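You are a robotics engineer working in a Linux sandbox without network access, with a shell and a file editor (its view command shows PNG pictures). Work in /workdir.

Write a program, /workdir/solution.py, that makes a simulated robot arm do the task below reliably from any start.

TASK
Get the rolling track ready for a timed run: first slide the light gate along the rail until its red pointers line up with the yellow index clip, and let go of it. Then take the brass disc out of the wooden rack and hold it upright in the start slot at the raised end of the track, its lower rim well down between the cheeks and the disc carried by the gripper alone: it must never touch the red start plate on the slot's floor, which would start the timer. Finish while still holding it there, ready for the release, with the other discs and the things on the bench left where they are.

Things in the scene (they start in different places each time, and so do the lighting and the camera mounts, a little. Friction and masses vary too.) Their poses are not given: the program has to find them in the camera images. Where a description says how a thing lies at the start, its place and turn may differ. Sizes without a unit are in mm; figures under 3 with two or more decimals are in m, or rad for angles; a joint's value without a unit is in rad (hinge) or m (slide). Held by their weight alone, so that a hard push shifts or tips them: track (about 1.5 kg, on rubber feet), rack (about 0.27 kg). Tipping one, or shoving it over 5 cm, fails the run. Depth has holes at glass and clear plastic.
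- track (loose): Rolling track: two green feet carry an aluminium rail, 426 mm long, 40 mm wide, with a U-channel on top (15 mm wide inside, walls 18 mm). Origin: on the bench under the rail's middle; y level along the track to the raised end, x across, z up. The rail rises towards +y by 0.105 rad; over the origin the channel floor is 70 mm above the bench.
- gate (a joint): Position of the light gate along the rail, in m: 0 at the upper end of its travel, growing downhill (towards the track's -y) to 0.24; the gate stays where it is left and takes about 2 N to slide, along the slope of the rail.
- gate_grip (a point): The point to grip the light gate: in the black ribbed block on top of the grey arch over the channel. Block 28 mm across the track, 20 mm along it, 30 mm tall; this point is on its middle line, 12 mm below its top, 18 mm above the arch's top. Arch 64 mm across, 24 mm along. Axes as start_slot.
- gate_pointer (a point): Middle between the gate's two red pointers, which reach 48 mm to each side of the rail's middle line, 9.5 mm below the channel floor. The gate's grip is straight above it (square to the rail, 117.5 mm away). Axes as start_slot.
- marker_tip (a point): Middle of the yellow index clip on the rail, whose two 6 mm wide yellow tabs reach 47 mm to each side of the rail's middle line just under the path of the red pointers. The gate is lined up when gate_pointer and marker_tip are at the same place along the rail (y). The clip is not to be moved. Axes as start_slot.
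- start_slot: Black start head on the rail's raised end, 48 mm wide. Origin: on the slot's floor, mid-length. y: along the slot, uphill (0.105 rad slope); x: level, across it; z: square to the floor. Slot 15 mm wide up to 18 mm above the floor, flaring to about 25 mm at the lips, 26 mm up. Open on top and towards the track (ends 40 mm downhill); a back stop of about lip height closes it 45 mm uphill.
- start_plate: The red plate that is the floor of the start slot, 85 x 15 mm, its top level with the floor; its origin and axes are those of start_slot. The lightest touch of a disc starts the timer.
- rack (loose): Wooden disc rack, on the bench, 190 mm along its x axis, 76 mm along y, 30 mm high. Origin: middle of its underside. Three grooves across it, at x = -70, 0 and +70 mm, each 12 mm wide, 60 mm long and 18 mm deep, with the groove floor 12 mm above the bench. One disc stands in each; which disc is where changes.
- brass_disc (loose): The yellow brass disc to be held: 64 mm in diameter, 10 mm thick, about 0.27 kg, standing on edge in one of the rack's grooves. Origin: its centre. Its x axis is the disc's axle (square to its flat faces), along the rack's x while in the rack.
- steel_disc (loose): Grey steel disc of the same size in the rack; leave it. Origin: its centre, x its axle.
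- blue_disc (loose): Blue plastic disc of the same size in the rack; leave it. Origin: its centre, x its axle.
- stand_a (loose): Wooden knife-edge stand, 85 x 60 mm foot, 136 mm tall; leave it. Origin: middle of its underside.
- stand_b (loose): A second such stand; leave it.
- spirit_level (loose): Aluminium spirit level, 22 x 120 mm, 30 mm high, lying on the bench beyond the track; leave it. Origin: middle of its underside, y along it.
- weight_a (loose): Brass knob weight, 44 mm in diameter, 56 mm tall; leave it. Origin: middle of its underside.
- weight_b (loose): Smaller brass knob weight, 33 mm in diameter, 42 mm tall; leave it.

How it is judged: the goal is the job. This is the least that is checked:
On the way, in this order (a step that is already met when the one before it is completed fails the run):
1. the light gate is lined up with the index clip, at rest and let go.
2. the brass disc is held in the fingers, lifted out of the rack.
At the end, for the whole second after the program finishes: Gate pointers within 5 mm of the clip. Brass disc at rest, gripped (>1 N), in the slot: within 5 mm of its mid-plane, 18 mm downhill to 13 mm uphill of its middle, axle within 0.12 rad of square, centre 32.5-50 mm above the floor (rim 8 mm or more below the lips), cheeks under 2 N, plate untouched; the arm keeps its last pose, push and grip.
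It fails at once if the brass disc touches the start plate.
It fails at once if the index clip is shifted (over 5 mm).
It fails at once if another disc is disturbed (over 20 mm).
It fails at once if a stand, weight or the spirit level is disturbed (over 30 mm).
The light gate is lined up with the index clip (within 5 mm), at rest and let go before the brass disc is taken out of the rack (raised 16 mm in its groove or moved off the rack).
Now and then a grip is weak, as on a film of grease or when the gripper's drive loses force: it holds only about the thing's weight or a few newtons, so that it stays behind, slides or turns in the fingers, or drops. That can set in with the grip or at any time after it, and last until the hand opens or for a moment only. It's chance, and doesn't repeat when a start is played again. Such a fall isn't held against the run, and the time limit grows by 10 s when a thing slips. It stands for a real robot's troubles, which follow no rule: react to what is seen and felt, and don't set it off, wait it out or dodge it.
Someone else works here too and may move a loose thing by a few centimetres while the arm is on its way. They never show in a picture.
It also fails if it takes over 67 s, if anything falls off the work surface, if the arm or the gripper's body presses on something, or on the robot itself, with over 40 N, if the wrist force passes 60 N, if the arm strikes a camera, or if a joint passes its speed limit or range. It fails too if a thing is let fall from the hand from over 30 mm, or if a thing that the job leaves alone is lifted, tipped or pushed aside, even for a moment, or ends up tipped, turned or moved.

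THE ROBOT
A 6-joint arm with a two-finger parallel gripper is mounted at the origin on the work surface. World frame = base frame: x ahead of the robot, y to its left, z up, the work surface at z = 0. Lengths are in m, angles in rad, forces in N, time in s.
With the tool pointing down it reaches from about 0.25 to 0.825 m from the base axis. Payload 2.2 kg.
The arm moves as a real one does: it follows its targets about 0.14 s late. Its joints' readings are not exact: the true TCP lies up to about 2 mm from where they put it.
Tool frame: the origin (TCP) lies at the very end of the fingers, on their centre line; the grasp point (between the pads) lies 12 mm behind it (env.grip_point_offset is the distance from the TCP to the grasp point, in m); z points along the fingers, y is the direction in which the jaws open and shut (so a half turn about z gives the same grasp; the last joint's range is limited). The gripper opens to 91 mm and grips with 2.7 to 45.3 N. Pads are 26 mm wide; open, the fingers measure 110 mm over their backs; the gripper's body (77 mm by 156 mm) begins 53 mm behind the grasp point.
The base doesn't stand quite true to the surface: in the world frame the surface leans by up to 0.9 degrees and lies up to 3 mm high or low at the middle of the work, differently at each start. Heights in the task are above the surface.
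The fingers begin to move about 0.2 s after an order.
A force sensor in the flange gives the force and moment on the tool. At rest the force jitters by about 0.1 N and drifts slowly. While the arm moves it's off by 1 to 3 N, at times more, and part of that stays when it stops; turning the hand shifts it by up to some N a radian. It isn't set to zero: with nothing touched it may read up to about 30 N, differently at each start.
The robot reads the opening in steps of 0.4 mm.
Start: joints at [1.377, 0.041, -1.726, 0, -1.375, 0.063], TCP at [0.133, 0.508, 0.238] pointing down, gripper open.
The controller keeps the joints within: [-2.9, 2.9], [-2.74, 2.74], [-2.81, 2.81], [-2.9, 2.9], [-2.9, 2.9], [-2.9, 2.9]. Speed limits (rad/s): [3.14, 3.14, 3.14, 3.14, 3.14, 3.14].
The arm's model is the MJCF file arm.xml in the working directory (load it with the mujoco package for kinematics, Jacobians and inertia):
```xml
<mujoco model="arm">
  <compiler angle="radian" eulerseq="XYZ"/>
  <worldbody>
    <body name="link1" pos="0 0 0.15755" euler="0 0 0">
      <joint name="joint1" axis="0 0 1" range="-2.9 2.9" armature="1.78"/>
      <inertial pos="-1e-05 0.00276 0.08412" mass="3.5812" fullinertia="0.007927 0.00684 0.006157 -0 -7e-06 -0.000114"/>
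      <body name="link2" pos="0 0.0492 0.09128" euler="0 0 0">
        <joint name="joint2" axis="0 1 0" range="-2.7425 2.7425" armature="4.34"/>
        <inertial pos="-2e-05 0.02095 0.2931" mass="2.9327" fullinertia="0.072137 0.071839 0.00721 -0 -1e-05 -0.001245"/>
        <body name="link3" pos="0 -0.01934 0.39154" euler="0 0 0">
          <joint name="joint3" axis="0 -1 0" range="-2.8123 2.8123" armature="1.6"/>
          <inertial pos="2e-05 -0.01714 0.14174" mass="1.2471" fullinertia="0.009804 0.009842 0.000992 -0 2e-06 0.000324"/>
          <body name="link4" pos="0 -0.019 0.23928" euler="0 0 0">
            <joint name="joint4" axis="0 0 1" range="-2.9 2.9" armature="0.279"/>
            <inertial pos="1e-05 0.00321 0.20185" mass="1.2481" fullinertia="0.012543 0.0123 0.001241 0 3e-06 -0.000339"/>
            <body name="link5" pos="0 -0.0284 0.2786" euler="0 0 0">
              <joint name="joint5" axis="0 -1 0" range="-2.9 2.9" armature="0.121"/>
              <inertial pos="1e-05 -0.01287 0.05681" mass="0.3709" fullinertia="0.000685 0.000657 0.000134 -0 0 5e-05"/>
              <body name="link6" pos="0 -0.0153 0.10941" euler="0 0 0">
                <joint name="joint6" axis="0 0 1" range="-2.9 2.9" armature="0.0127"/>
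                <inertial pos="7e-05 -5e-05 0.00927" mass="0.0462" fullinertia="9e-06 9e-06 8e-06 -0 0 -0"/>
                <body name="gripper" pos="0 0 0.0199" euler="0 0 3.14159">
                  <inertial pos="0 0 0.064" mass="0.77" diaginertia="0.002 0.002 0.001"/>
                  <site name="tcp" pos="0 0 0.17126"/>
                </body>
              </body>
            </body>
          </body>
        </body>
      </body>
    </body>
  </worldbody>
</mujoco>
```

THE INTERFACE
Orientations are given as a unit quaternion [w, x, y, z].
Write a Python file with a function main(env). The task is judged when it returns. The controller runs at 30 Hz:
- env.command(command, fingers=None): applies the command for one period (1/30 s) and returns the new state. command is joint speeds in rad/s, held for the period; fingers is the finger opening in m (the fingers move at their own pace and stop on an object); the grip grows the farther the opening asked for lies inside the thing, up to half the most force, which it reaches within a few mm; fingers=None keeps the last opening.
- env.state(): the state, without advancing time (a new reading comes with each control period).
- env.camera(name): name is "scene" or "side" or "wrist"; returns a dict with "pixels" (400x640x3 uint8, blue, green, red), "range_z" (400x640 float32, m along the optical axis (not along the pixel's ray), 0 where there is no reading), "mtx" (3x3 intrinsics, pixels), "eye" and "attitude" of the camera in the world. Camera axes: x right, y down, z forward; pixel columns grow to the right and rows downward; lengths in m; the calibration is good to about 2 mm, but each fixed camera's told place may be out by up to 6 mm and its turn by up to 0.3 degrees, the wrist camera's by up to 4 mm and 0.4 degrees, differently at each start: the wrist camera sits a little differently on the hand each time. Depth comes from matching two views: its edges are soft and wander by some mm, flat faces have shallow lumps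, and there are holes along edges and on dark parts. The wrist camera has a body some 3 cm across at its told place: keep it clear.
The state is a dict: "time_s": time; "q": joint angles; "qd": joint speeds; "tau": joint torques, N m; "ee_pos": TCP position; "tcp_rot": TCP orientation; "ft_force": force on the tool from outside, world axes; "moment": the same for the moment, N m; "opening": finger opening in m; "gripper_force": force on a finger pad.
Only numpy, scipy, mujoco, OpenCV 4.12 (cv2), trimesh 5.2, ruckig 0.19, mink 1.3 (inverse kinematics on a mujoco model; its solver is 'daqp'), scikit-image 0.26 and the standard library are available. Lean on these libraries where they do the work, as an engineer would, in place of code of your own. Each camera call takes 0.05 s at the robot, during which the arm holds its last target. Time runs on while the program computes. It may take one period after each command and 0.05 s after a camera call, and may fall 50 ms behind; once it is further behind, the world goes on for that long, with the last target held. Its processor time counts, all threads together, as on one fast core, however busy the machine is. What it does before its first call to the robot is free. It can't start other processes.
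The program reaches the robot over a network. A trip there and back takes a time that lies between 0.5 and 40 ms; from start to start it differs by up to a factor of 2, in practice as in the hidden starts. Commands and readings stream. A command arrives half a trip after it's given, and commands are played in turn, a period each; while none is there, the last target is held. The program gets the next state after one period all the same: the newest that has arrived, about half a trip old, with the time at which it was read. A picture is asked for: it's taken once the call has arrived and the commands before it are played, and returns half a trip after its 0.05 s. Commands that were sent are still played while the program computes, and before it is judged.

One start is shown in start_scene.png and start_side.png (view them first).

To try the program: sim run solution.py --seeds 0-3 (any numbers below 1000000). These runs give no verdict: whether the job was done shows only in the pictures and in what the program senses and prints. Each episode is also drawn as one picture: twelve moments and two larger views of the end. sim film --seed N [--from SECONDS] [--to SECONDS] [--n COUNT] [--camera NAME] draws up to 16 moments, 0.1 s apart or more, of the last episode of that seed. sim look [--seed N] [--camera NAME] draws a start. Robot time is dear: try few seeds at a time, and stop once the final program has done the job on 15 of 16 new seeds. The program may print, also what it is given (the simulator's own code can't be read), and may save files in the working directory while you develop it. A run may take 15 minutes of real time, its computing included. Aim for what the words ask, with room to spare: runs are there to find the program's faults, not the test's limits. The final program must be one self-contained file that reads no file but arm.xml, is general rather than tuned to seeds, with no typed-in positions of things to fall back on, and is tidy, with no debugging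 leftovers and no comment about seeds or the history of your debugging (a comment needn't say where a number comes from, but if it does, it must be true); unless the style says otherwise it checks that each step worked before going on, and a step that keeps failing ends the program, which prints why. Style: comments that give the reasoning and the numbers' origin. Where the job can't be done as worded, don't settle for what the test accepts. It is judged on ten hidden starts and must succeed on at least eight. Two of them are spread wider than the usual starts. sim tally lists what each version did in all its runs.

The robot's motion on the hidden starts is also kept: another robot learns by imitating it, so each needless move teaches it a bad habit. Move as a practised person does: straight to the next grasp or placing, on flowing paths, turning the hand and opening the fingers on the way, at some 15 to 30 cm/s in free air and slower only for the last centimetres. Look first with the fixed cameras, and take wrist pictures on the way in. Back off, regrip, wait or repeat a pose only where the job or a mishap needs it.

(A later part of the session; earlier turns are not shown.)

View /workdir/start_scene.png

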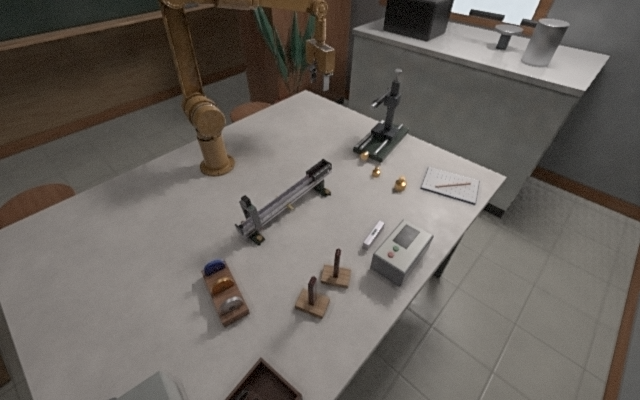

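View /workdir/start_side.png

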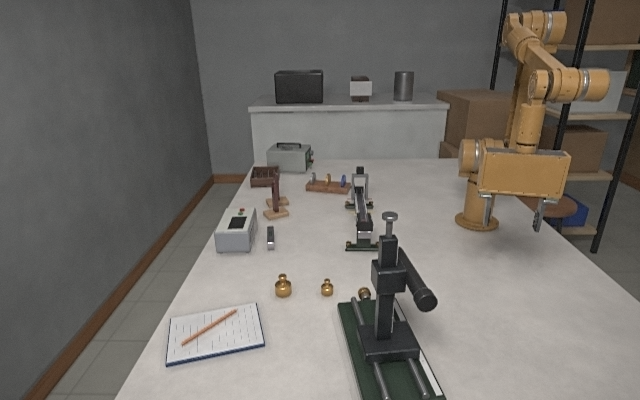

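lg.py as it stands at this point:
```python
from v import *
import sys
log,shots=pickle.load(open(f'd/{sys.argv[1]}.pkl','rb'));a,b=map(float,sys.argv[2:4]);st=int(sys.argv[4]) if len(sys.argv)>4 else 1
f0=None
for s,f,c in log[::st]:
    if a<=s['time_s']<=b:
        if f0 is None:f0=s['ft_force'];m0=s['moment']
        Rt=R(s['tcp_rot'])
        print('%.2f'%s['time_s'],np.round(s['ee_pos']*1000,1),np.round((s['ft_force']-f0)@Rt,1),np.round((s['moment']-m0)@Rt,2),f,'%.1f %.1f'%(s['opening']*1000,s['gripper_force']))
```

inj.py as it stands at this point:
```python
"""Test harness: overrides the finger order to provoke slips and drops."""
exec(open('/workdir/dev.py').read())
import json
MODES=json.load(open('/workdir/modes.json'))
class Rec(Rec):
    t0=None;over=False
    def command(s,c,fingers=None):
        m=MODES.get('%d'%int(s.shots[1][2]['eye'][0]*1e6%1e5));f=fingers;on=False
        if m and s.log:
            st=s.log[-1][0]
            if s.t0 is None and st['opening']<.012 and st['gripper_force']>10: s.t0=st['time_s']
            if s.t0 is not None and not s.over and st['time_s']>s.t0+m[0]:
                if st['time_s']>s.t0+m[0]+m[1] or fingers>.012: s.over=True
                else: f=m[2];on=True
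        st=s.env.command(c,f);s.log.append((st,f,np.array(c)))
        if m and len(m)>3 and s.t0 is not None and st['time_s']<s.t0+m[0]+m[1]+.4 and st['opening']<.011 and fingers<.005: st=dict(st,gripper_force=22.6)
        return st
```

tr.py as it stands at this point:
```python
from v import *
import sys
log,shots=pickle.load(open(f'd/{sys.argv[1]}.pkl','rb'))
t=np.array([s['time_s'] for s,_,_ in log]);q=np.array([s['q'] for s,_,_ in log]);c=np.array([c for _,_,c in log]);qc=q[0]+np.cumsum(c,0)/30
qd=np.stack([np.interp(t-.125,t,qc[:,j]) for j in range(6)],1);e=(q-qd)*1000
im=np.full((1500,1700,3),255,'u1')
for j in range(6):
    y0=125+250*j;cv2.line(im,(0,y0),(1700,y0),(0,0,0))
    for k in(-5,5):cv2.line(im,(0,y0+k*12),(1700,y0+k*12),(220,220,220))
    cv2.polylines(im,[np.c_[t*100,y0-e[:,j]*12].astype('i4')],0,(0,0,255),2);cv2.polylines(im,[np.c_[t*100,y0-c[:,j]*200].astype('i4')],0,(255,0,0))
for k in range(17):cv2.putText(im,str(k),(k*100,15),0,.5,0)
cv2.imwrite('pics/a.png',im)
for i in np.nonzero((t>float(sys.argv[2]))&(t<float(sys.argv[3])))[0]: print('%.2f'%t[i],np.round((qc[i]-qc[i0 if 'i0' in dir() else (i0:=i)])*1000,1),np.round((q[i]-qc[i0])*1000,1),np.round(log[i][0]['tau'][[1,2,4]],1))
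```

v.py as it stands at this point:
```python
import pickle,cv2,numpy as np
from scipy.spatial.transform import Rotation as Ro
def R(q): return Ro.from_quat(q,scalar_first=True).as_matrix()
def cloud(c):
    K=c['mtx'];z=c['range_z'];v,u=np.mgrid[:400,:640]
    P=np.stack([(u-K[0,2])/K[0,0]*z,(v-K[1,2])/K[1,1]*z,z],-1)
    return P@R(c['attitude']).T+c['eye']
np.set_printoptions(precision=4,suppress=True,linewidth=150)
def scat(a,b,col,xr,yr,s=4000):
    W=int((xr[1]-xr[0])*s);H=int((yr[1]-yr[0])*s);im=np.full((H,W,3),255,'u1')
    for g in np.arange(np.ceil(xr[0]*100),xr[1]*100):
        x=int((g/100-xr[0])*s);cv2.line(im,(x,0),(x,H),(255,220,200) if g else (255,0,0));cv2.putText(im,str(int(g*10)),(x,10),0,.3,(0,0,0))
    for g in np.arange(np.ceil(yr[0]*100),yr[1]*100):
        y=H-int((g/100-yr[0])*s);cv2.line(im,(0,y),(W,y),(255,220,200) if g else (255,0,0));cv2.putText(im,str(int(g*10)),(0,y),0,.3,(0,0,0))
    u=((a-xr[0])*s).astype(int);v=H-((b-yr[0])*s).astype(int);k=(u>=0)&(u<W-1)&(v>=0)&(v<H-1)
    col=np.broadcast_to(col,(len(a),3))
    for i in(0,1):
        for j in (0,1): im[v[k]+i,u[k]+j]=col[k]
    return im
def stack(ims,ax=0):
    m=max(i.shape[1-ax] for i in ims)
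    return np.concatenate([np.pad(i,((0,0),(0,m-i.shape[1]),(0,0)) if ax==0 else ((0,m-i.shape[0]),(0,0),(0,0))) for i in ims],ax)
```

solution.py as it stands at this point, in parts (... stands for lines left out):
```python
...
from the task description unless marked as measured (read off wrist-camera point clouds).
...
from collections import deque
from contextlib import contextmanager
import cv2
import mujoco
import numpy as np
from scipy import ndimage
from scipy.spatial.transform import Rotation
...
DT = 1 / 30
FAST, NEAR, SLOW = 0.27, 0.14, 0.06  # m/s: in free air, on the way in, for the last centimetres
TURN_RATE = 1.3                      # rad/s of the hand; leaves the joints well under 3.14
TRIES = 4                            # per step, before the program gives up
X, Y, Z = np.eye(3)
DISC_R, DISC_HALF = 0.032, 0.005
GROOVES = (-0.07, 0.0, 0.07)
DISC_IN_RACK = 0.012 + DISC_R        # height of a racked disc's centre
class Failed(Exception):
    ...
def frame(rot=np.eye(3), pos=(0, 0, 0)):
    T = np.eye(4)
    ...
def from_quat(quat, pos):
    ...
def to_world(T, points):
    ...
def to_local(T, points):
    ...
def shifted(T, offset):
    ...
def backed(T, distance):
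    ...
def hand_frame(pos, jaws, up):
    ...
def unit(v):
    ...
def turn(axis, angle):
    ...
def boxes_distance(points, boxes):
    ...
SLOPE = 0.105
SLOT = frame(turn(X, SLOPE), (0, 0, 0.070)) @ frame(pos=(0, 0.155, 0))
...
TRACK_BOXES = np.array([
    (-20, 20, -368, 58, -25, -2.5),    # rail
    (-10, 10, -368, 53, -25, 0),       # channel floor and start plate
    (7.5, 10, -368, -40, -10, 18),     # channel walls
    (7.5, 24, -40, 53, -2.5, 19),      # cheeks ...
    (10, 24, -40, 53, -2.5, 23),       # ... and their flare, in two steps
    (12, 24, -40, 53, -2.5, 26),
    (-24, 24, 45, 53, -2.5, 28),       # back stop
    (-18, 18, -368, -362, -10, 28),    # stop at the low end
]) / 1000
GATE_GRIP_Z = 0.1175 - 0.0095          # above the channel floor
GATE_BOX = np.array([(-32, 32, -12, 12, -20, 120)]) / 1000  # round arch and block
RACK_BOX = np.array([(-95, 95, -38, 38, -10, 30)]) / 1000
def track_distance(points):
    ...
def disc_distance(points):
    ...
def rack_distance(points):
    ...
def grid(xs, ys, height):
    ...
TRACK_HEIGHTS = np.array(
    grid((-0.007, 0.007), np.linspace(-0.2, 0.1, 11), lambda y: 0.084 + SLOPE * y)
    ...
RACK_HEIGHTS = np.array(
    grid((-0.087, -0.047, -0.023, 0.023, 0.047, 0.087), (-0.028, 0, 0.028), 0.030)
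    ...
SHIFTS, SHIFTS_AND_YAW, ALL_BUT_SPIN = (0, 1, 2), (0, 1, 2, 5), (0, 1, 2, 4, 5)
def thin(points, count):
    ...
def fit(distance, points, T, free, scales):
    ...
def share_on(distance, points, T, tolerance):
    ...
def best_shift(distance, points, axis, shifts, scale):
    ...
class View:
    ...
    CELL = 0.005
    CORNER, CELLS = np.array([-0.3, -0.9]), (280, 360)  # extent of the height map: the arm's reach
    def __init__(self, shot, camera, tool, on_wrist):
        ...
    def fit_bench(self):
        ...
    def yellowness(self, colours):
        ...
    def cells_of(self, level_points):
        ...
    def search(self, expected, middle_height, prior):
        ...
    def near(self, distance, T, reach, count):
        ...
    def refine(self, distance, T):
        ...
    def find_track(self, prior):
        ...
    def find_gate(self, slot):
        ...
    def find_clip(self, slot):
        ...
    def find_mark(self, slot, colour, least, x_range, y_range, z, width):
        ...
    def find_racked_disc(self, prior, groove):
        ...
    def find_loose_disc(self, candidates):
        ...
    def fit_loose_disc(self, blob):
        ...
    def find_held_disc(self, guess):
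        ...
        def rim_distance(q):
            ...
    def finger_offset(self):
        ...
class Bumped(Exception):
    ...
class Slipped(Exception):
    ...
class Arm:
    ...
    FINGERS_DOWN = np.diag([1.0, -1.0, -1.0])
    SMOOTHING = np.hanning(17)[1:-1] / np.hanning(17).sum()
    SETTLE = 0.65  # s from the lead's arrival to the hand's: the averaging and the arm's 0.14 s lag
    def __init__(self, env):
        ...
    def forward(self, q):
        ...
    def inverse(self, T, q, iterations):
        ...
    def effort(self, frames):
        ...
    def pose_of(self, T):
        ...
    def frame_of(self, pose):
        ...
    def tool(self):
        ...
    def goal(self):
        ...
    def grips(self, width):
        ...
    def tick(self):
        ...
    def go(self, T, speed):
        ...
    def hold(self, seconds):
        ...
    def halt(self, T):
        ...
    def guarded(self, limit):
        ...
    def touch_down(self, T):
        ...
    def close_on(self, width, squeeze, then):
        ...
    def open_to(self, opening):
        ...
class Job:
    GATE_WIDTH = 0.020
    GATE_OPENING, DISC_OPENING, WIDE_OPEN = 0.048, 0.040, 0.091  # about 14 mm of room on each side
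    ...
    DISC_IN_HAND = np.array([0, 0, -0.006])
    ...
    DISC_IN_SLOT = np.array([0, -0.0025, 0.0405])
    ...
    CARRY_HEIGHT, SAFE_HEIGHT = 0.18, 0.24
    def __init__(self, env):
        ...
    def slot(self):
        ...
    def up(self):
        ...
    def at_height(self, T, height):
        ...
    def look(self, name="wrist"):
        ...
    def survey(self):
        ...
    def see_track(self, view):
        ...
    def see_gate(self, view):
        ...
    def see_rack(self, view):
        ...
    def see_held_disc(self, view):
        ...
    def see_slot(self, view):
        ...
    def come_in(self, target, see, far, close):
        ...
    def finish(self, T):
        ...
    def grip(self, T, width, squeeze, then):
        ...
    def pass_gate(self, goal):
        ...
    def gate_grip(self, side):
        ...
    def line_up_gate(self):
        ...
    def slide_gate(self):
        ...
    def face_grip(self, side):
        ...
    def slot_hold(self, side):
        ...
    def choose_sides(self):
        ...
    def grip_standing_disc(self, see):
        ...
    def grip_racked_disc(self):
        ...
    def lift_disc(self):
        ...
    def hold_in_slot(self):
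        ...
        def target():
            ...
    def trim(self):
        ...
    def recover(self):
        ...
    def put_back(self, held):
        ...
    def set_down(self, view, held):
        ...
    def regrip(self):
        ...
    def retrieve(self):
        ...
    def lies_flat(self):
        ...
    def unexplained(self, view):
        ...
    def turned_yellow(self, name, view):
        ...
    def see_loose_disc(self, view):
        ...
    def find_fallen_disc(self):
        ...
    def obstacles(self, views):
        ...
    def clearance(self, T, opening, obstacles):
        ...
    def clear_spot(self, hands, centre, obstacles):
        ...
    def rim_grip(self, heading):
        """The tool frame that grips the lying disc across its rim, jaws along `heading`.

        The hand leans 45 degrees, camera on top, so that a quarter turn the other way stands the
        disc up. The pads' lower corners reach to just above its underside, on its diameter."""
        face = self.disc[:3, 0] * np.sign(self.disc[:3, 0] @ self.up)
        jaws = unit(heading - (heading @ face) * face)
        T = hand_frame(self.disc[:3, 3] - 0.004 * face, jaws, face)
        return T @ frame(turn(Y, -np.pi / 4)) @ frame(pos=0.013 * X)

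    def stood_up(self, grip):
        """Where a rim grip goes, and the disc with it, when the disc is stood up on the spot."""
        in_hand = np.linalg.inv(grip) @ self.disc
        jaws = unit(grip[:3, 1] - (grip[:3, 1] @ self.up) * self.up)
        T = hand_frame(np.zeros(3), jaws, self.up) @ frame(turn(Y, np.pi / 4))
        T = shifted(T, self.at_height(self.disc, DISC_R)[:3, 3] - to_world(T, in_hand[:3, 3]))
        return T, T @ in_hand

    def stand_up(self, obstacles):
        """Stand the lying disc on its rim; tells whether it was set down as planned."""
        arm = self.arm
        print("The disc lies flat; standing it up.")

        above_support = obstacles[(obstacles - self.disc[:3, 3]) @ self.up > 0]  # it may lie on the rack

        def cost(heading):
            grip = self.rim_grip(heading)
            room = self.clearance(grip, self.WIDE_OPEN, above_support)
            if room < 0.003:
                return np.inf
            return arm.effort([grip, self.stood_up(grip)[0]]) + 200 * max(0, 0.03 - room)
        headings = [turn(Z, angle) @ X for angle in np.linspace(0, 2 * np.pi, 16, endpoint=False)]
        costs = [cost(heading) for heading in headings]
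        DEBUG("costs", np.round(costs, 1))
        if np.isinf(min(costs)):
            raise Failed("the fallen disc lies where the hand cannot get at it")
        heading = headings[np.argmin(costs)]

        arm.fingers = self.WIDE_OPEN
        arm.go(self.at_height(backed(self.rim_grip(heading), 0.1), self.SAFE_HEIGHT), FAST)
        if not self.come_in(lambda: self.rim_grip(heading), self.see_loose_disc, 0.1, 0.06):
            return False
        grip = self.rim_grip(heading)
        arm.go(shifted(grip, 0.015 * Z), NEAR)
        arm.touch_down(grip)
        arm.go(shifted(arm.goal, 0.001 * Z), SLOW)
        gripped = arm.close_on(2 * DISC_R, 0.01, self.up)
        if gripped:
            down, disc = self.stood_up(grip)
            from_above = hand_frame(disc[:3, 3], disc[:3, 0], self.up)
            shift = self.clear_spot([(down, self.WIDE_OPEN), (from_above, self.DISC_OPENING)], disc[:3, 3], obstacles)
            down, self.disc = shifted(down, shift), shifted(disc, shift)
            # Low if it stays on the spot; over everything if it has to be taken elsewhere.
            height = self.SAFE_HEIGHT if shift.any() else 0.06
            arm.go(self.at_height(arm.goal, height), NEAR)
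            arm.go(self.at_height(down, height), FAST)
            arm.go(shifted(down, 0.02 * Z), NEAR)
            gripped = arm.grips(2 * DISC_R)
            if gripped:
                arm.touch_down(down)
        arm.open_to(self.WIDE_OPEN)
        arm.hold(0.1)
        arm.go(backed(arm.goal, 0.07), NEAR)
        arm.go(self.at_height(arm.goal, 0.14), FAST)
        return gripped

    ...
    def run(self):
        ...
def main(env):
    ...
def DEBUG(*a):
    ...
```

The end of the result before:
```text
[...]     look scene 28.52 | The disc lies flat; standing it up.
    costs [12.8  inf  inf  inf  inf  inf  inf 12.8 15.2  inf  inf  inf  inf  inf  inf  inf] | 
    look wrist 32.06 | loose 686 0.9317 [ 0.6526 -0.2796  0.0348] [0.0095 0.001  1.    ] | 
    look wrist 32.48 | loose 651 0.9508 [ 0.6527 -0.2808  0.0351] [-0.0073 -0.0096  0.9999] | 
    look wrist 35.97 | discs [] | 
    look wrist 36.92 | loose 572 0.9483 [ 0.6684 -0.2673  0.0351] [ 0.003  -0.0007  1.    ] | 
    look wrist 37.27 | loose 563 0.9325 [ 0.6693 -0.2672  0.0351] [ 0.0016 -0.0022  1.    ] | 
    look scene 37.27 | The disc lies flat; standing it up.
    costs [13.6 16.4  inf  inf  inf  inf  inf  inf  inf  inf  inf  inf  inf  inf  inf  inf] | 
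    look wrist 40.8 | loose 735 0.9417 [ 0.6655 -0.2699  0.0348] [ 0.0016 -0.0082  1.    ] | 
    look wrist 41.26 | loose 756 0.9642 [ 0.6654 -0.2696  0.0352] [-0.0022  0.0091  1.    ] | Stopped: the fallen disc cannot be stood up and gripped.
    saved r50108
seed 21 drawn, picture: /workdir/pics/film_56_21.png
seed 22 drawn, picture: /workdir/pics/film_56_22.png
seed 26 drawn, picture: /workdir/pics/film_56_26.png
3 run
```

```bash
cd /workdir; python lg.py r55055 23.2 26.2 3; echo; python lg.py r50108 15.2 18.2 3; sim film --seed 22 --from 22.5 --to 26.3 --n 8 --camera wrist;  sim film --seed 26 --from 15 --to 18.3 --n 8 --camera wrist
```

```text
23.23 [549.6 204.5  31.9] [0. 0. 0.] [0. 0. 0.] 0.091 90.9 0.0
23.33 [550.5 203.9  31.2] [-0.2  0.2 -0.9] [0.01 0.02 0.02] 0.091 90.9 0.0
23.43 [553.3 201.4  28.9] [ 0.5  0.7 -0.9] [-0.    0.01 -0.01] 0.091 90.9 0.0
23.53 [558.4 195.6  23.8] [-1.2 -0.  -0.7] [ 0.01 -0.01 -0.02] 0.091 90.9 0.0
23.63 [565.6 189.5  18.3] [ -7.4  -3.2 -35.2] [-1.19 -1.06  0.36] 0.091 90.9 15.3
23.73 [568.9 188.9  18.6] [-10.2  -1.9 -11.8] [-0.34 -1.66  0.44] 0.054 90.9 7.8
23.83 [567.9 189.2  19.1] [-7.2  3.6 -1.5] [-0.72 -1.26  0.36] 0.054 90.9 2.9
23.93 [566.8 189.9  19.4] [-3.2  3.1 -1. ] [-0.66 -0.45  0.13] 0.054 84.2 1.4
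24.03 [564.6 189.3  20. ] [-0.9 -0.5 -0.1] [ 0.01 -0.02 -0.  ] 0.054 73.4 0.0
24.13 [564.  190.   21.2] [-0.5 -0.   0. ] [ 0.01 -0.03 -0.01] 0.054 62.3 0.0
24.23 [563.8 190.9  22.3] [-0.2 -0.2 -0.3] [ 0.01 -0.02 -0.03] 0.054 55.2 0.0
24.33 [563.6 191.6  23. ] [-0.1  0.3  0.6] [-0.02 -0.02  0.01] 0.054 54.0 0.0
24.43 [563.5 191.9  23.4] [-0.3  0.4  0. ] [-0.02 -0.01  0.01] 0.054 54.0 0.0
24.53 [563.4 192.1  23.6] [-0.3  0.4 -0.2] [ 0.01 -0.01 -0.  ] 0.054 54.0 0.0
24.63 [563.3 192.1  23.7] [-0.1  0.4 -0.3] [-0.02 -0.03  0.02] 0.054 54.0 0.0
24.73 [562.8 191.6  23.2] [-0.7  0.5 -0.6] [ 0.01 -0.03 -0.01] 0.054 54.0 0.0
24.83 [562.7 191.5  23.1] [-0.5  0.7 -0.5] [ 0.01 -0.01  0.01] 0.054 54.0 0.0
24.93 [562.7 191.6  23.1] [-0.2  0.6 -0.3] [-0.   -0.01 -0.  ] 0.054 54.0 0.0
25.03 [562.7 191.5  23.1] [-0.2  0.3 -0.5] [-0.01 -0.   -0.01] 0.054 54.0 0.0
25.13 [562.7 191.6  23.1] [-0.2  0.7 -0.5] [ 0.01 -0.    0.01] 0.054 54.0 0.0
25.23 [562.7 191.5  23.1] [-0.5  0.3  0.2] [ 0.01 -0.01 -0.01] 0.054 54.0 0.0
25.33 [562.6 191.3  23.3] [-0.3  0.5 -0.5] [ 0.   -0.    0.01] 0.091 54.0 0.0
25.43 [562.4 191.3  23.1] [-0.1  0.7 -0.7] [0.   0.   0.03] 0.091 54.0 0.0
25.53 [562.4 191.2  23.1] [-0.2  0.7 -0.4] [-0.01 -0.    0.03] 0.091 60.7 0.0
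25.63 [562.4 191.2  23.1] [-0.2  0.7 -0.3] [-0.02 -0.02  0.01] 0.091 71.5 0.0
25.73 [562.4 191.3  23.2] [ 0.1  0.5 -0. ] [ 0.01 -0.01  0.02] 0.091 82.6 0.0
25.83 [561.8 192.   24.3] [-0.9  0.7 -0.1] [-0.01 -0.03  0.  ] 0.091 89.7 0.0
25.93 [559.7 194.5  27.6] [-1.4 -0.1  1.2] [-0.03 -0.06 -0.01] 0.091 90.9 0.0
26.03 [554.8 198.8  33.4] [0.6 0.5 0.1] [0.01 0.   0.01] 0.091 90.9 0.0
26.13 [548.8 205.3  42.1] [-1.2  0.3  0.1] [-0.02 -0.04  0.  ] 0.091 90.9 0.0

15.28 [ 610.9 -330.6   70. ] [0. 0. 0.] [0. 0. 0.] 0.091 90.9 0.0
15.38 [ 614.1 -323.9   64. ] [-1.8 -0.7 -0.3] [-0.01  0.   -0.  ] 0.091 90.9 0.0
15.48 [ 618.1 -315.7   57.8] [-2.2 -0.8 -0.2] [ 0.01 -0.01 -0.01] 0.091 90.9 0.0
15.58 [ 622.3 -305.7   50.7] [-1.9 -0.3 -0.8] [-0.01 -0.03  0.  ] 0.091 90.9 0.0
15.68 [ 625.7 -297.    43.8] [-1.6 -0.2 -0.7] [-0.01 -0.04  0.01] 0.091 90.9 0.0
15.78 [ 627.7 -292.2   39.8] [ -7.3   0.9 -12.7] [-0.8  -1.2   0.33] 0.091 90.9 7.0
15.88 [ 628.6 -291.4   39.7] [ -8.4   1.1 -12.8] [-0.96 -1.37  0.43] 0.054 90.9 7.2
15.98 [ 628.6 -291.4   39.7] [ -8.    1.7 -12.4] [-0.98 -1.31  0.39] 0.054 90.9 7.2
16.08 [ 628.2 -290.9   39.8] [-8.   3.5 -8.7] [-1.06 -1.27  0.37] 0.054 87.3 6.0
16.18 [ 628.3 -290.9   40.2] [-6.2  1.7 -5.3] [-0.54 -1.07  0.1 ] 0.054 77.4 4.1
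16.28 [ 628.2 -290.9   40.3] [-4.6  0.3 -5.5] [-0.34 -0.7   0.01] 0.054 66.3 11.0
16.38 [ 628.2 -290.9   40.3] [-6.   1.7 -3.6] [-0.49 -0.91  0.  ] 0.054 56.4 5.2
16.48 [ 628.2 -290.9   40.3] [-6.   2.1 -3.8] [-0.57 -0.88 -0.  ] 0.054 54.4 5.5
16.58 [ 628.2 -290.9   40.3] [-5.9  2.  -4.2] [-0.61 -0.88  0.01] 0.054 54.0 5.7
16.68 [ 628.2 -290.9   40.3] [-6.2  2.6 -4.1] [-0.64 -0.9  -0.  ] 0.054 54.0 5.7
16.78 [ 628.2 -290.8   40.3] [-5.8  2.4 -3.9] [-0.63 -0.89 -0.01] 0.054 54.0 5.7
16.88 [ 628.2 -290.8   40.3] [-5.7  2.2 -4.2] [-0.63 -0.9  -0.01] 0.054 54.0 5.7
16.98 [ 628.2 -290.9   40.3] [-6.1  2.  -4.1] [-0.64 -0.89 -0.02] 0.054 54.0 5.7
17.08 [ 628.2 -290.9   40.3] [-5.8  2.3 -4.3] [-0.63 -0.9  -0.  ] 0.054 54.0 5.7
17.18 [ 628.2 -290.9   40.3] [-5.9  2.1 -4. ] [-0.64 -0.89  0.01] 0.054 54.0 5.7
17.28 [ 628.2 -290.8   40.3] [-5.9  2.3 -4. ] [-0.63 -0.89  0.01] 0.054 54.0 5.7
17.38 [ 628.2 -290.9   40.3] [-5.9  2.4 -4. ] [-0.63 -0.9   0.02] 0.054 54.0 5.7
17.48 [ 628.2 -290.8   40.3] [-5.8  2.2 -4.2] [-0.63 -0.9  -0.01] 0.091 54.0 5.7
17.58 [ 628.2 -290.9   40.3] [-5.5  2.2 -4.1] [-0.63 -0.89  0.01] 0.091 54.0 5.7
17.68 [ 628.3 -290.9   40.3] [-4.8 -0.7 -3.2] [-0.   -0.68  0.04] 0.091 58.0 2.7
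17.78 [ 628.3 -290.9   40.3] [-4.7 -0.9 -3. ] [-0.   -0.67  0.02] 0.091 67.9 2.7
17.88 [ 628.3 -290.9   40.3] [-4.7 -0.7 -2.9] [-0.02 -0.67  0.03] 0.091 79.0 2.7
17.98 [ 628.3 -290.9   40.3] [-4.8 -0.5 -3.1] [-0.01 -0.66  0.02] 0.091 88.5 2.7
18.08 [ 627.3 -290.7   40.9] [-2.1 -0.8  0.9] [ 0.06 -0.01  0.02] 0.091 90.5 0.0
18.18 [ 623.5 -294.5   45.3] [-0.9  0.7  1.4] [-0.01  0.04 -0.02] 0.091 90.9 0.0
picture: /workdir/pics/part_0_22.png
picture: /workdir/pics/part_1_26.png
```

```bash
cd /workdir; python - <<'E'
s=open('solution.py').read()
def rep(a,b):
    global s
    assert s.count(a)==1,a
    s=s.replace(a,b)
rep("return T @ frame(turn(Y, -np.pi / 4)) @","return T @ frame(turn(Y, np.pi / 4)) @")
rep("jaws, self.up) @ frame(turn(Y, np.pi / 4))","jaws, self.up) @ frame(turn(Y, -np.pi / 4))")
rep("2 * np.pi, 16, endpoint","2 * np.pi, 24, endpoint")
rep('''        DEBUG("costs", np.round(costs, 1))''','''        DEBUG("costs", np.round(costs, 1), np.round([1000*self.clearance(self.rim_grip(h), self.WIDE_OPEN, above_support) for h in headings]))''')
open('solution.py','w').write(s)
E
sim run inj.py --seeds 22,26 2>&1 | grep -v -e 'gate/clip' -e '^ *$' -e '^ *look [a-z]* [0-9.]* | $' | cut -c1-400
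```

```text
seed 22: ran (38.92 s, 0.13 s of it while the program computed)
  peaks (forces smoothed over 0.04 s; joint_speed as a share of its limit): {'wrist_N': 18.67, 'joint_speed': 0.51}
  printed:
    look wrist 8.47 | discs [ 0.076 -0.131  0.026] | disc [ 0.6128 -0.2016  0.0423] -2.52 | 
    look wrist 9.02 | discs [ 0.08  -0.129  0.012] | disc [ 0.6129 -0.2013  0.0429] -2.5203 | 
    look wrist 10.97 | held 639 0.9984 [-0.8016  0.     -4.9412] | 
    look wrist 12.93 | The disc has left the fingers; looking for it.
    look side 13.96 | loose 144 0.9352 [0.5836 0.1756 0.0037] [-0.0041  0.0286  0.9996] | 
    look wrist 18.03 | loose 352 0.8873 [0.5838 0.1704 0.0052] [-0.0067 -0.0136  0.9999] | 
    look wrist 18.38 | loose 352 0.8873 [0.5843 0.1715 0.005 ] [ 0.0055 -0.0042  1.    ] | 
    look scene 18.38 | The disc lies flat; standing it up.
    costs [ inf  inf  inf  inf  inf  inf  inf  inf  inf  inf  inf  inf  inf  inf  inf  inf 14.  14.7  inf  inf  inf  inf  inf  inf] [-35. -38. -39. -39. -39. -38. -38. -37. -39. -38. -38. -38. -36. -25. -13.  -2.  10.  13.  22.  15.   2.  -9. -19. -28.] | 
    look wrist 20.09 | loose 838 0.9125 [0.5867 0.1667 0.0049] [ 0.0044 -0.0039  1.    ] | 
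    look wrist 20.73 | loose 1549 0.9292 [0.5864 0.1664 0.0049] [-0.0008 -0.0046  1.    ] | 
    look wrist 31.48 | loose 156 0.9744 [0.4204 0.055  0.0318] [-0.88    0.4747 -0.0153] | 
    look wrist 32.0 | loose 130 0.9487 [0.4189 0.0559 0.0315] [-0.8632  0.5039  0.0312] | 
    look wrist 32.58 | loose 272 0.973 [0.4204 0.0545 0.0317] [-0.875   0.4839 -0.0151] | 
    look wrist 34.54 | held 615 0.9984 [-1.2523  0.     -5.0313] | 
    look wrist 36.02 | held 619 0.9984 [-1.166   0.     -5.0411] | slot [0.6399 0.2459 0.0844] 0.0475 | 
    look wrist 36.41 | held 627 0.9984 [-1.0788  0.     -5.0188] | slot [0.64   0.2466 0.0841] 0.0455 | 
    look wrist 37.49 | held 642 0.9891 [-1.2201  0.     -4.9685] | slot [0.6404 0.2461 0.0839] 0.0416 | error [0.2336 1.4484 1.4932] | Done: the gate is at the clip and the brass disc is held in the start slot.
    saved r55055
seed 26: stopped at 31.52 s: the arm or the gripper's body pressed on something with over 40 N (arm upper on table_c0) (31.52 s, 0.07 s of it while the program computed)
  peaks (forces smoothed over 0.04 s; joint_speed as a share of its limit): {'wrist_N': 9.88, 'joint_speed': 0.77}
  printed:
    look wrist 8.43 | discs [ 0.016 -0.109  0.084] | disc [ 0.6619 -0.2791  0.0445] -0.0586 | 
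    look wrist 8.98 | discs [ 0.009 -0.107  0.086] | disc [ 0.662  -0.2793  0.0452] -0.0551 | 
    look wrist 10.93 | held 636 1.0 [ 0.3466 -0.     -4.8057] | 
    look wrist 11.62 | The disc has left the fingers; looking for it.
    look wrist 12.07 | refine rack_distance 1500 0.73 | discs [] | 
    look wrist 12.76 | loose 824 0.9392 [ 0.6298 -0.2775  0.0351] [-0.0032  0.0006  1.    ] | 
    look wrist 13.11 | loose 730 0.9425 [ 0.6303 -0.2776  0.0351] [0.0022 0.0031 1.    ] | 
    look scene 13.11 | The disc lies flat; standing it up.
    costs [ inf  inf  inf  inf  inf  inf  inf 12.4 12.7  inf  inf  inf  inf  inf  inf  inf  inf  inf  inf 17.5  inf  inf  inf  inf] [ 1. -3. -4. -2.  3. 15. 15. 16.  8.  2. -0. -1.  0. -1. -4. -4.  2.  3.  4.  5.  0. -3. -0. -1.] | 
    look wrist 14.91 | loose 873 0.9292 [ 0.6299 -0.2795  0.0349] [ 0.0088 -0.0058  0.9999] | 
    look wrist 15.37 | loose 1366 0.9508 [ 0.6301 -0.2788  0.0349] [-0.0015 -0.0044  1.    ] | 
    look wrist 20.48 | refine rack_distance 1500 0.6533 | 
    look wrist 21.43 | loose 739 0.905 [ 0.6307 -0.2804  0.0352] [-0.0008 -0.0001  1.    ] | 
    look wrist 21.78 | loose 753 0.9383 [ 0.6326 -0.2804  0.0351] [ 0.002  -0.0084  1.    ] | 
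    look scene 21.78 | The disc lies flat; standing it up.
    costs [ inf  inf  inf  inf  inf  inf  inf 12.8  inf  inf  inf  inf 13.2  inf  inf  inf  inf  inf  inf  inf  inf  inf  inf  inf] [ 2. -1.  0.  4. 12. 23.  3.  8.  1. -2. -3.  0.  4. -0. -1. -3.  4.  3.  4.  4. -0. -3. -1.  5.] | 
    look wrist 23.05 | loose 980 0.935 [ 0.6305 -0.2804  0.035 ] [-0.0077 -0.0004  1.    ] | 
    look wrist 23.51 | loose 1389 0.9583 [ 0.6303 -0.2806  0.035 ] [-0.0022 -0.0016  1.    ] | 
    look wrist 28.62 | refine rack_distance 1500 0.6493 | 
    look wrist 29.57 | loose 754 0.9217 [ 0.6303 -0.2812  0.035 ] [ 0.0052 -0.0022  1.    ] | 
    look wrist 29.93 | loose 754 0.9233 [ 0.629  -0.2812  0.0351] [-0.0031 -0.0025  1.    ] | 
    look scene 29.93 | The disc lies flat; standing it up.
    costs [14.7  inf  inf  inf  inf  inf  inf  inf  inf  inf  inf 12.4 13.1 14.   inf  inf  inf  inf  inf  inf  inf  inf  inf 14.2] [ 6.  1. -0.  5. 13. 22.  3. 10.  3. -0.  0.  3.  6.  6. -2. -5.  4.  4.  4.  5. -1. -5.  0.  6.] | 
seed 22 drawn, picture: /workdir/pics/film_58_22.png
seed 26 drawn, picture: /workdir/pics/film_58_26.png
2 run
```

```bash
cd /workdir; python lg.py r55055 21 30 6; echo; python lg.py r50108 16 20.4 4; python tr.py r50108 31 32 | cut -c1-60 | head -0; python -c "
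from v import *
log,_=pickle.load(open('d/r50108.pkl','rb'))
for s,f,c in log[-50::5]:print(s['time_s'],s['q'],s['ee_pos'])"; sim film --seed 22 --from 20 --to 31 --n 12 --camera side
```

View /workdir/pics/film_58_26.png

```text
21.18 [564.4 180.4  46.2] [0. 0. 0.] [0. 0. 0.] 0.091 90.9 0.0
21.38 [580.9 170.6  33.5] [ 0.8  0.3 -0.4] [0.01 0.03 0.02] 0.091 90.9 0.0
21.58 [593.  162.8  20.3] [-0.4  0.2  0.3] [ 0.02  0.   -0.03] 0.091 90.9 0.0
21.78 [594.9 162.1  14.7] [0.1 0.4 0.2] [-0.   -0.01 -0.  ] 0.091 90.9 0.0
21.98 [595.1 162.4  14.5] [-0.4  0.1  0.4] [-0.01  0.    0.  ] 0.091 90.9 0.0
22.18 [595.1 162.6  12.9] [-0.5  0.2 -0.2] [-0.01 -0.02 -0.01] 0.091 90.9 0.0
22.38 [595.  162.5   9.8] [-0.6  0.1  0.3] [-0.02 -0.01 -0.  ] 0.091 90.9 0.0
22.58 [595.3 162.3   7.3] [ 2.2  3.  -9.9] [-0.77  0.3  -0.08] 0.091 90.9 4.0
22.78 [595.5 162.3   7.2] [  2.6   7.4 -17.4] [-1.61  0.33 -0.14] 0.054 90.9 7.1
22.98 [596.  162.7   7.5] [ 1.9  1.7 -2.4] [-0.19  0.38 -0.01] 0.054 77.4 1.5
23.18 [595.7 162.7   8.6] [-3.1  0.7  2. ] [-0.01 -0.4  -0.  ] 0.054 63.1 22.6
23.38 [595.7 163.2  11.8] [-2.6  0.8  1.7] [-0.01 -0.38 -0.01] 0.054 63.1 22.6
23.58 [596.  163.1  26. ] [-3.2  0.7  1.8] [-0.01 -0.38 -0.01] 0.054 63.1 22.6
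23.78 [594.9 162.4  50.4] [-2.7  0.2  2.2] [-0.01 -0.34 -0.01] 0.054 63.1 22.9
23.98 [594.4 161.4  78.2] [-1.3  1.6  1.5] [-0.02 -0.35  0.02] 0.054 63.1 22.6
24.18 [594.5 161.3 106.3] [-2.4  1.5  1.9] [-0.04 -0.37  0.  ] 0.054 63.1 22.6
24.38 [594.5 161.2 134.4] [-2.3 -0.2  2.6] [ 0.   -0.37 -0.01] 0.054 63.1 22.6
24.58 [594.6 161.1 162.6] [-3.3  0.7  1. ] [-0.03 -0.38 -0.  ] 0.054 63.1 22.6
24.78 [594.7 161.  190.7] [-2.9 -0.   1.4] [-0.   -0.36 -0.02] 0.054 63.1 22.6
24.98 [593.6 161.  217.8] [-2.   0.9  2.4] [-0.04 -0.31 -0.01] 0.054 63.1 22.6
25.18 [581.1 155.4 234. ] [-1.7 -0.6  2.2] [ 0.02 -0.22 -0.01] 0.054 63.1 22.6
25.38 [555.5 137.9 237.4] [-1.9 -0.6  0.9] [-0.04 -0.01 -0.03] 0.054 63.1 22.6
25.58 [527.5 119.9 241.5] [-1.2 -0.8  1.5] [-0.06  0.36 -0.07] 0.054 63.1 22.6
25.78 [499.3 102.2 241.7] [-0.9  0.1  2.9] [-0.11  0.73 -0.06] 0.054 63.1 22.7
25.98 [471.3  84.3 241.8] [-1.4 -0.2  4. ] [-0.14  1.09 -0.07] 0.054 63.1 22.7
26.18 [444.5  66.7 240.8] [-0.9 -0.5  1. ] [-0.23  1.43 -0.08] 0.054 63.1 22.7
26.38 [429.4  55.4 229.3] [-0.1  1.7  1.7] [-0.31  1.59 -0.05] 0.054 63.1 22.7
26.58 [428.2  53.1 206.2] [0.7 1.5 2.4] [-0.25  1.69 -0.04] 0.054 63.1 22.7
26.78 [426.7  53.7 175.4] [-0.1 -0.1  2.1] [-0.22  1.69 -0.02] 0.054 63.1 22.7
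26.98 [426.2  52.5 146. ] [-0.3  0.3  1.3] [-0.24  1.73 -0.02] 0.054 63.1 22.7
27.18 [426.1  52.2 117.4] [-0.2  0.4  2.1] [-0.25  1.69 -0.03] 0.054 63.1 22.7
27.38 [425.9  52.1  89.1] [0.1 1.2 1.8] [-0.24  1.7  -0.03] 0.054 63.1 22.7
27.58 [425.8  52.   61.3] [-0.2  1.5  2.2] [-0.25  1.7  -0.02] 0.054 63.1 22.7
27.78 [425.5  52.   39.9] [0.3 0.1 1.9] [-0.23  1.71 -0.05] 0.054 63.1 22.7
27.98 [425.6  52.   30.3] [0.5 1.2 2.1] [-0.23  1.72 -0.03] 0.054 63.1 22.7
28.18 [425.7  52.   28.6] [-0.   0.7  2.3] [-0.25  1.7  -0.05] 0.054 63.1 22.7
28.38 [425.7  52.   27.6] [0.2 0.6 2.1] [-0.23  1.7  -0.03] 0.054 63.1 22.7
28.58 [425.6  52.   24.9] [-0.2  0.9  2. ] [-0.23  1.68 -0.05] 0.054 63.1 22.7
28.78 [425.4  52.   22. ] [-3.1  0.5 -2. ] [-0.15  1.02 -0.02] 0.054 63.1 22.6
28.98 [425.1  52.   21.3] [-2.9  0.8 -1.5] [-0.23  1.16 -0.04] 0.091 63.1 22.6
29.18 [425.   52.   21.3] [-2.3  0.8  0.6] [-0.24  1.3  -0.04] 0.091 77.0 0.0
29.38 [425.   52.   21.3] [-2.4  1.   0.4] [-0.24  1.3  -0.04] 0.091 90.5 0.0
29.58 [431.4  48.3  29.1] [-0.9 -0.5  1.1] [-0.25  1.3  -0.04] 0.091 90.9 0.0
29.78 [449.6  38.7  49.8] [-2.7  0.   0.9] [-0.24  1.28 -0.06] 0.091 90.9 0.0
29.98 [463.3  30.1  72. ] [-3.  -0.2  0.6] [-0.23  1.35 -0.04] 0.091 90.9 0.0

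16.05 [ 628.4 -291.2   39.7] [0. 0. 0.] [0. 0. 0.] 0.054 89.7 7.1
16.18 [ 628.3 -290.9   40.2] [ 1.9 -1.6  5.5] [ 0.63  0.25 -0.34] 0.054 77.4 4.1
16.32 [ 628.1 -290.9   40.3] [ 1.7 -0.   4.4] [ 0.38  0.25 -0.49] 0.054 62.7 8.1
16.45 [ 628.2 -290.9   40.3] [ 2.5 -1.7  7.1] [ 0.67  0.44 -0.42] 0.054 54.8 5.4
16.58 [ 628.2 -290.9   40.3] [ 2.2 -1.3  6.6] [ 0.56  0.44 -0.42] 0.054 54.0 5.7
16.72 [ 628.2 -290.9   40.3] [ 2.1 -0.9  6.4] [ 0.54  0.41 -0.43] 0.054 54.0 5.7
16.85 [ 628.2 -290.9   40.3] [ 2.1 -1.1  7.1] [ 0.54  0.43 -0.43] 0.054 54.0 5.7
16.98 [ 628.2 -290.9   40.3] [ 2.  -1.3  6.7] [ 0.53  0.43 -0.45] 0.054 54.0 5.7
17.12 [ 628.2 -290.9   40.3] [ 2.3 -1.2  6.7] [ 0.53  0.42 -0.44] 0.054 54.0 5.7
17.25 [ 628.2 -290.9   40.3] [ 2.4 -0.9  6.8] [ 0.54  0.42 -0.43] 0.054 54.0 5.7
17.38 [ 628.2 -290.9   40.3] [ 2.2 -0.9  6.8] [ 0.53  0.42 -0.42] 0.054 54.0 5.7
17.52 [ 628.2 -290.9   40.3] [ 2.2 -1.   7. ] [ 0.54  0.43 -0.43] 0.091 54.0 5.7
17.65 [ 628.3 -290.9   40.3] [ 3.3 -3.1  7.1] [ 0.96  0.57 -0.41] 0.091 55.2 3.3
17.78 [ 628.3 -290.9   40.3] [ 3.5 -4.2  7.8] [ 1.16  0.65 -0.41] 0.091 67.9 2.7
17.92 [ 628.3 -290.9   40.3] [ 3.8 -4.   7.9] [ 1.14  0.64 -0.42] 0.091 82.6 2.7
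18.05 [ 628.  -290.8   40.5] [ 6.6 -4.  10.2] [ 1.2   1.22 -0.43] 0.091 90.5 0.8
18.18 [ 623.5 -294.5   45.3] [ 7.2 -2.7 12.2] [ 1.16  1.36 -0.44] 0.091 90.9 0.0
18.32 [ 620.  -308.2   59.7] [ 7.6 -3.4 11. ] [ 1.18  1.35 -0.45] 0.091 90.9 0.0
18.50 [ 613.6 -327.    80.5] [ 7.9 -3.  11. ] [ 1.17  1.33 -0.43] 0.091 90.9 0.0
18.63 [ 610.4 -333.6   94.1] [ 7.8 -3.2 11.2] [ 1.17  1.38 -0.43] 0.091 90.9 0.0
18.77 [ 608.  -339.6  118.6] [ 7.3 -2.4 11.9] [ 1.18  1.35 -0.39] 0.091 90.9 0.0
18.90 [ 606.4 -343.   149.1] [ 6.3 -4.2 13. ] [ 1.18  1.3  -0.28] 0.091 90.9 0.0
19.03 [ 608.7 -344.7  177.5] [ 4.  -4.8 13.5] [ 1.31  1.24 -0.12] 0.091 90.9 0.0
19.17 [ 608.9 -343.6  200.7] [ 1.8 -5.3 12.9] [1.3  1.1  0.11] 0.091 90.9 0.0
19.30 [ 609.2 -342.8  222.6] [ 0.7 -4.1 12.9] [1.3 1.  0.3] 0.091 90.9 0.0
19.48 [ 610.3 -341.6  242.3] [-1.4 -3.3 14.2] [1.23 0.9  0.47] 0.091 90.9 0.0
19.62 [ 610.2 -341.9  244.7] [-1.8 -4.7 12.6] [1.24 0.87 0.54] 0.091 90.9 0.0
19.85 [ 609.1 -340.6  241.1] [-0.9 -4.2 13. ] [1.22 0.87 0.52] 0.091 90.9 0.0
19.98 [ 609.3 -339.9  240.4] [-1.4 -4.4 13.2] [1.24 0.88 0.54] 0.091 90.9 0.0
20.12 [ 609.3 -339.6  240.2] [-1.6 -3.6 12.4] [1.21 0.94 0.56] 0.091 90.9 0.0
20.25 [ 611.5 -334.7  239.4] [-0.6 -6.1 12.2] [1.19 1.03 0.52] 0.091 90.9 0.0
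20.38 [ 611.4 -325.7  237.3] [ 1.1 -4.3 12.9] [0.99 1.17 0.44] 0.091 90.9 0.0
43.1417 [-0.0424  0.681  -1.5822 -0.9459 -1.0895 -1.0592] [ 0.6649 -0.2592  0.0409]
43.3083 [-0.0416  0.681  -1.5806 -0.9454 -1.0897 -1.0592] [ 0.6658 -0.2587  0.0415]
43.475 [-0.0412  0.681  -1.5799 -0.9454 -1.0897 -1.0592] [ 0.6663 -0.2584  0.0418]
43.6417 [-0.0411  0.681  -1.5797 -0.9454 -1.0897 -1.0592] [ 0.6664 -0.2584  0.0419]
43.8083 [-0.0411  0.681  -1.5797 -0.9454 -1.0897 -1.0596] [ 0.6665 -0.2583  0.0419]
43.975 [-0.0411  0.681  -1.5795 -0.9454 -1.0896 -1.0596] [ 0.6666 -0.2583  0.042 ]
44.1417 [-0.0406  0.6801 -1.5785 -0.9455 -1.0896 -1.0596] [ 0.6674 -0.2581  0.0431]
44.3083 [-0.0398  0.6794 -1.5785 -0.9455 -1.0896 -1.0596] [ 0.6678 -0.2575  0.0436]
44.475 [-0.0311  0.6715 -1.5785 -0.9383 -1.1008 -1.0623] [ 0.6676 -0.252   0.0487]
44.6417 [-0.0093  0.6518 -1.5785 -0.9228 -1.1255 -1.0681] [ 0.668  -0.238   0.0616]
picture: /workdir/pics/part_2_22.png
```

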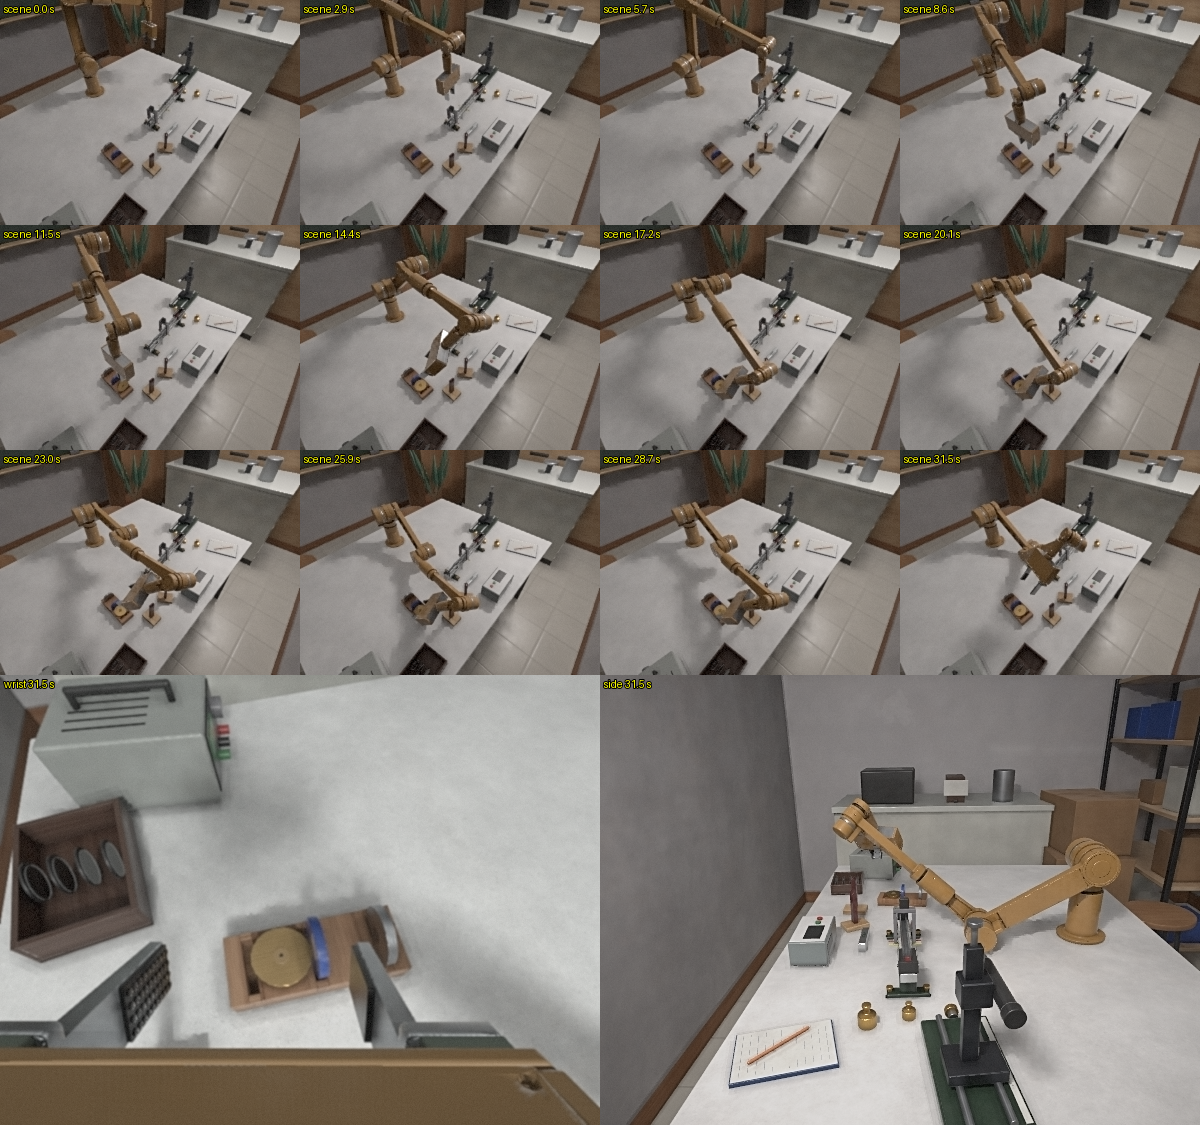

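```bash
cd /workdir; python -c "
from v import *
import solution as S,glob
o=[]
for f in sorted(glob.glob('d/s*.pkl')+glob.glob('d/cap*.pkl')):
    d=pickle.load(open(f,'rb'));c=d['wrist'];s=d['s'];tool=S.from_quat(s['tcp_rot'],s['ee_pos']);v=S.View(c,S.from_quat(c['attitude'],c['eye']),tool,True);off=v.finger_offset()
    p=S.to_local(tool,v.points)-off
    k=(abs(p[:,0])<.009)&(abs(abs(p[:,1])-.0465)<.001)&(p[:,2]>-.055)&(p[:,2]<-.03)
    o.append([*off[:2],np.percentile(p[k,2],15),np.percentile(p[k,2],30),k.sum()/1000])
o=np.array(o)*1000;print(o.round(1));print(o.mean(0),o.std(0))"
```

```text
[[ -0.   -0.2 -44.3 -43.4 352. ]
 [ -1.9  -3.  -43.4 -42.7 298. ]
 [ -3.4   0.3 -41.7 -41.  269. ]
 [ -2.5   1.1 -43.4 -42.7 340. ]
 [ -0.2  -1.4 -43.7 -43.2 315. ]
 [ -2.9   0.9 -41.9 -41.4 236. ]
 [  1.2  -0.5 -45.  -44.4 313. ]
 [  0.8  -3.7 -46.5 -45.6 317. ]
 [ -0.9   0.1 -46.7 -46.  308. ]
 [ -2.7   0.3 -44.6 -43.6 368. ]
 [ -0.3  -0.2 -43.7 -42.9 327. ]
 [  2.6  -3.3 -40.9 -40.2 283. ]
 [  2.5   0.6 -40.6 -40.  256. ]
 [  2.3  -1.  -45.4 -44.7 320. ]
 [ -0.1   2.1 -40.7 -40.  248. ]
 [ -0.5   1.  -45.1 -44.2 301. ]
 [ -2.5  -2.8 -41.3 -40.6 282. ]
 [ -3.3  -1.2 -43.7 -43.  308. ]
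 [  1.   -0.2 -43.2 -42.6 311. ]
 [ -1.8   0.8 -44.  -43.2 298. ]
 [ -0.4   1.5 -43.2 -42.6 307. ]
 [ -2.   -2.7 -43.2 -42.6 279. ]
 [ -1.8   0.1 -41.3 -40.8 259. ]
 [ -0.9  -2.3 -42.7 -42.2 262. ]
 [  0.7  -0.1 -40.  -39.6 226. ]
 [ -2.1  -0.9 -44.9 -44.3 319. ]
 [ -0.3   1.8 -44.  -43.4 321. ]
 [ -1.1  -1.6 -43.3 -42.6 286. ]]
[ -0.7238  -0.5306 -43.3136 -42.617  296.75  ] [ 1.6822  1.5661  1.7107  1.6609 33.3281]
```

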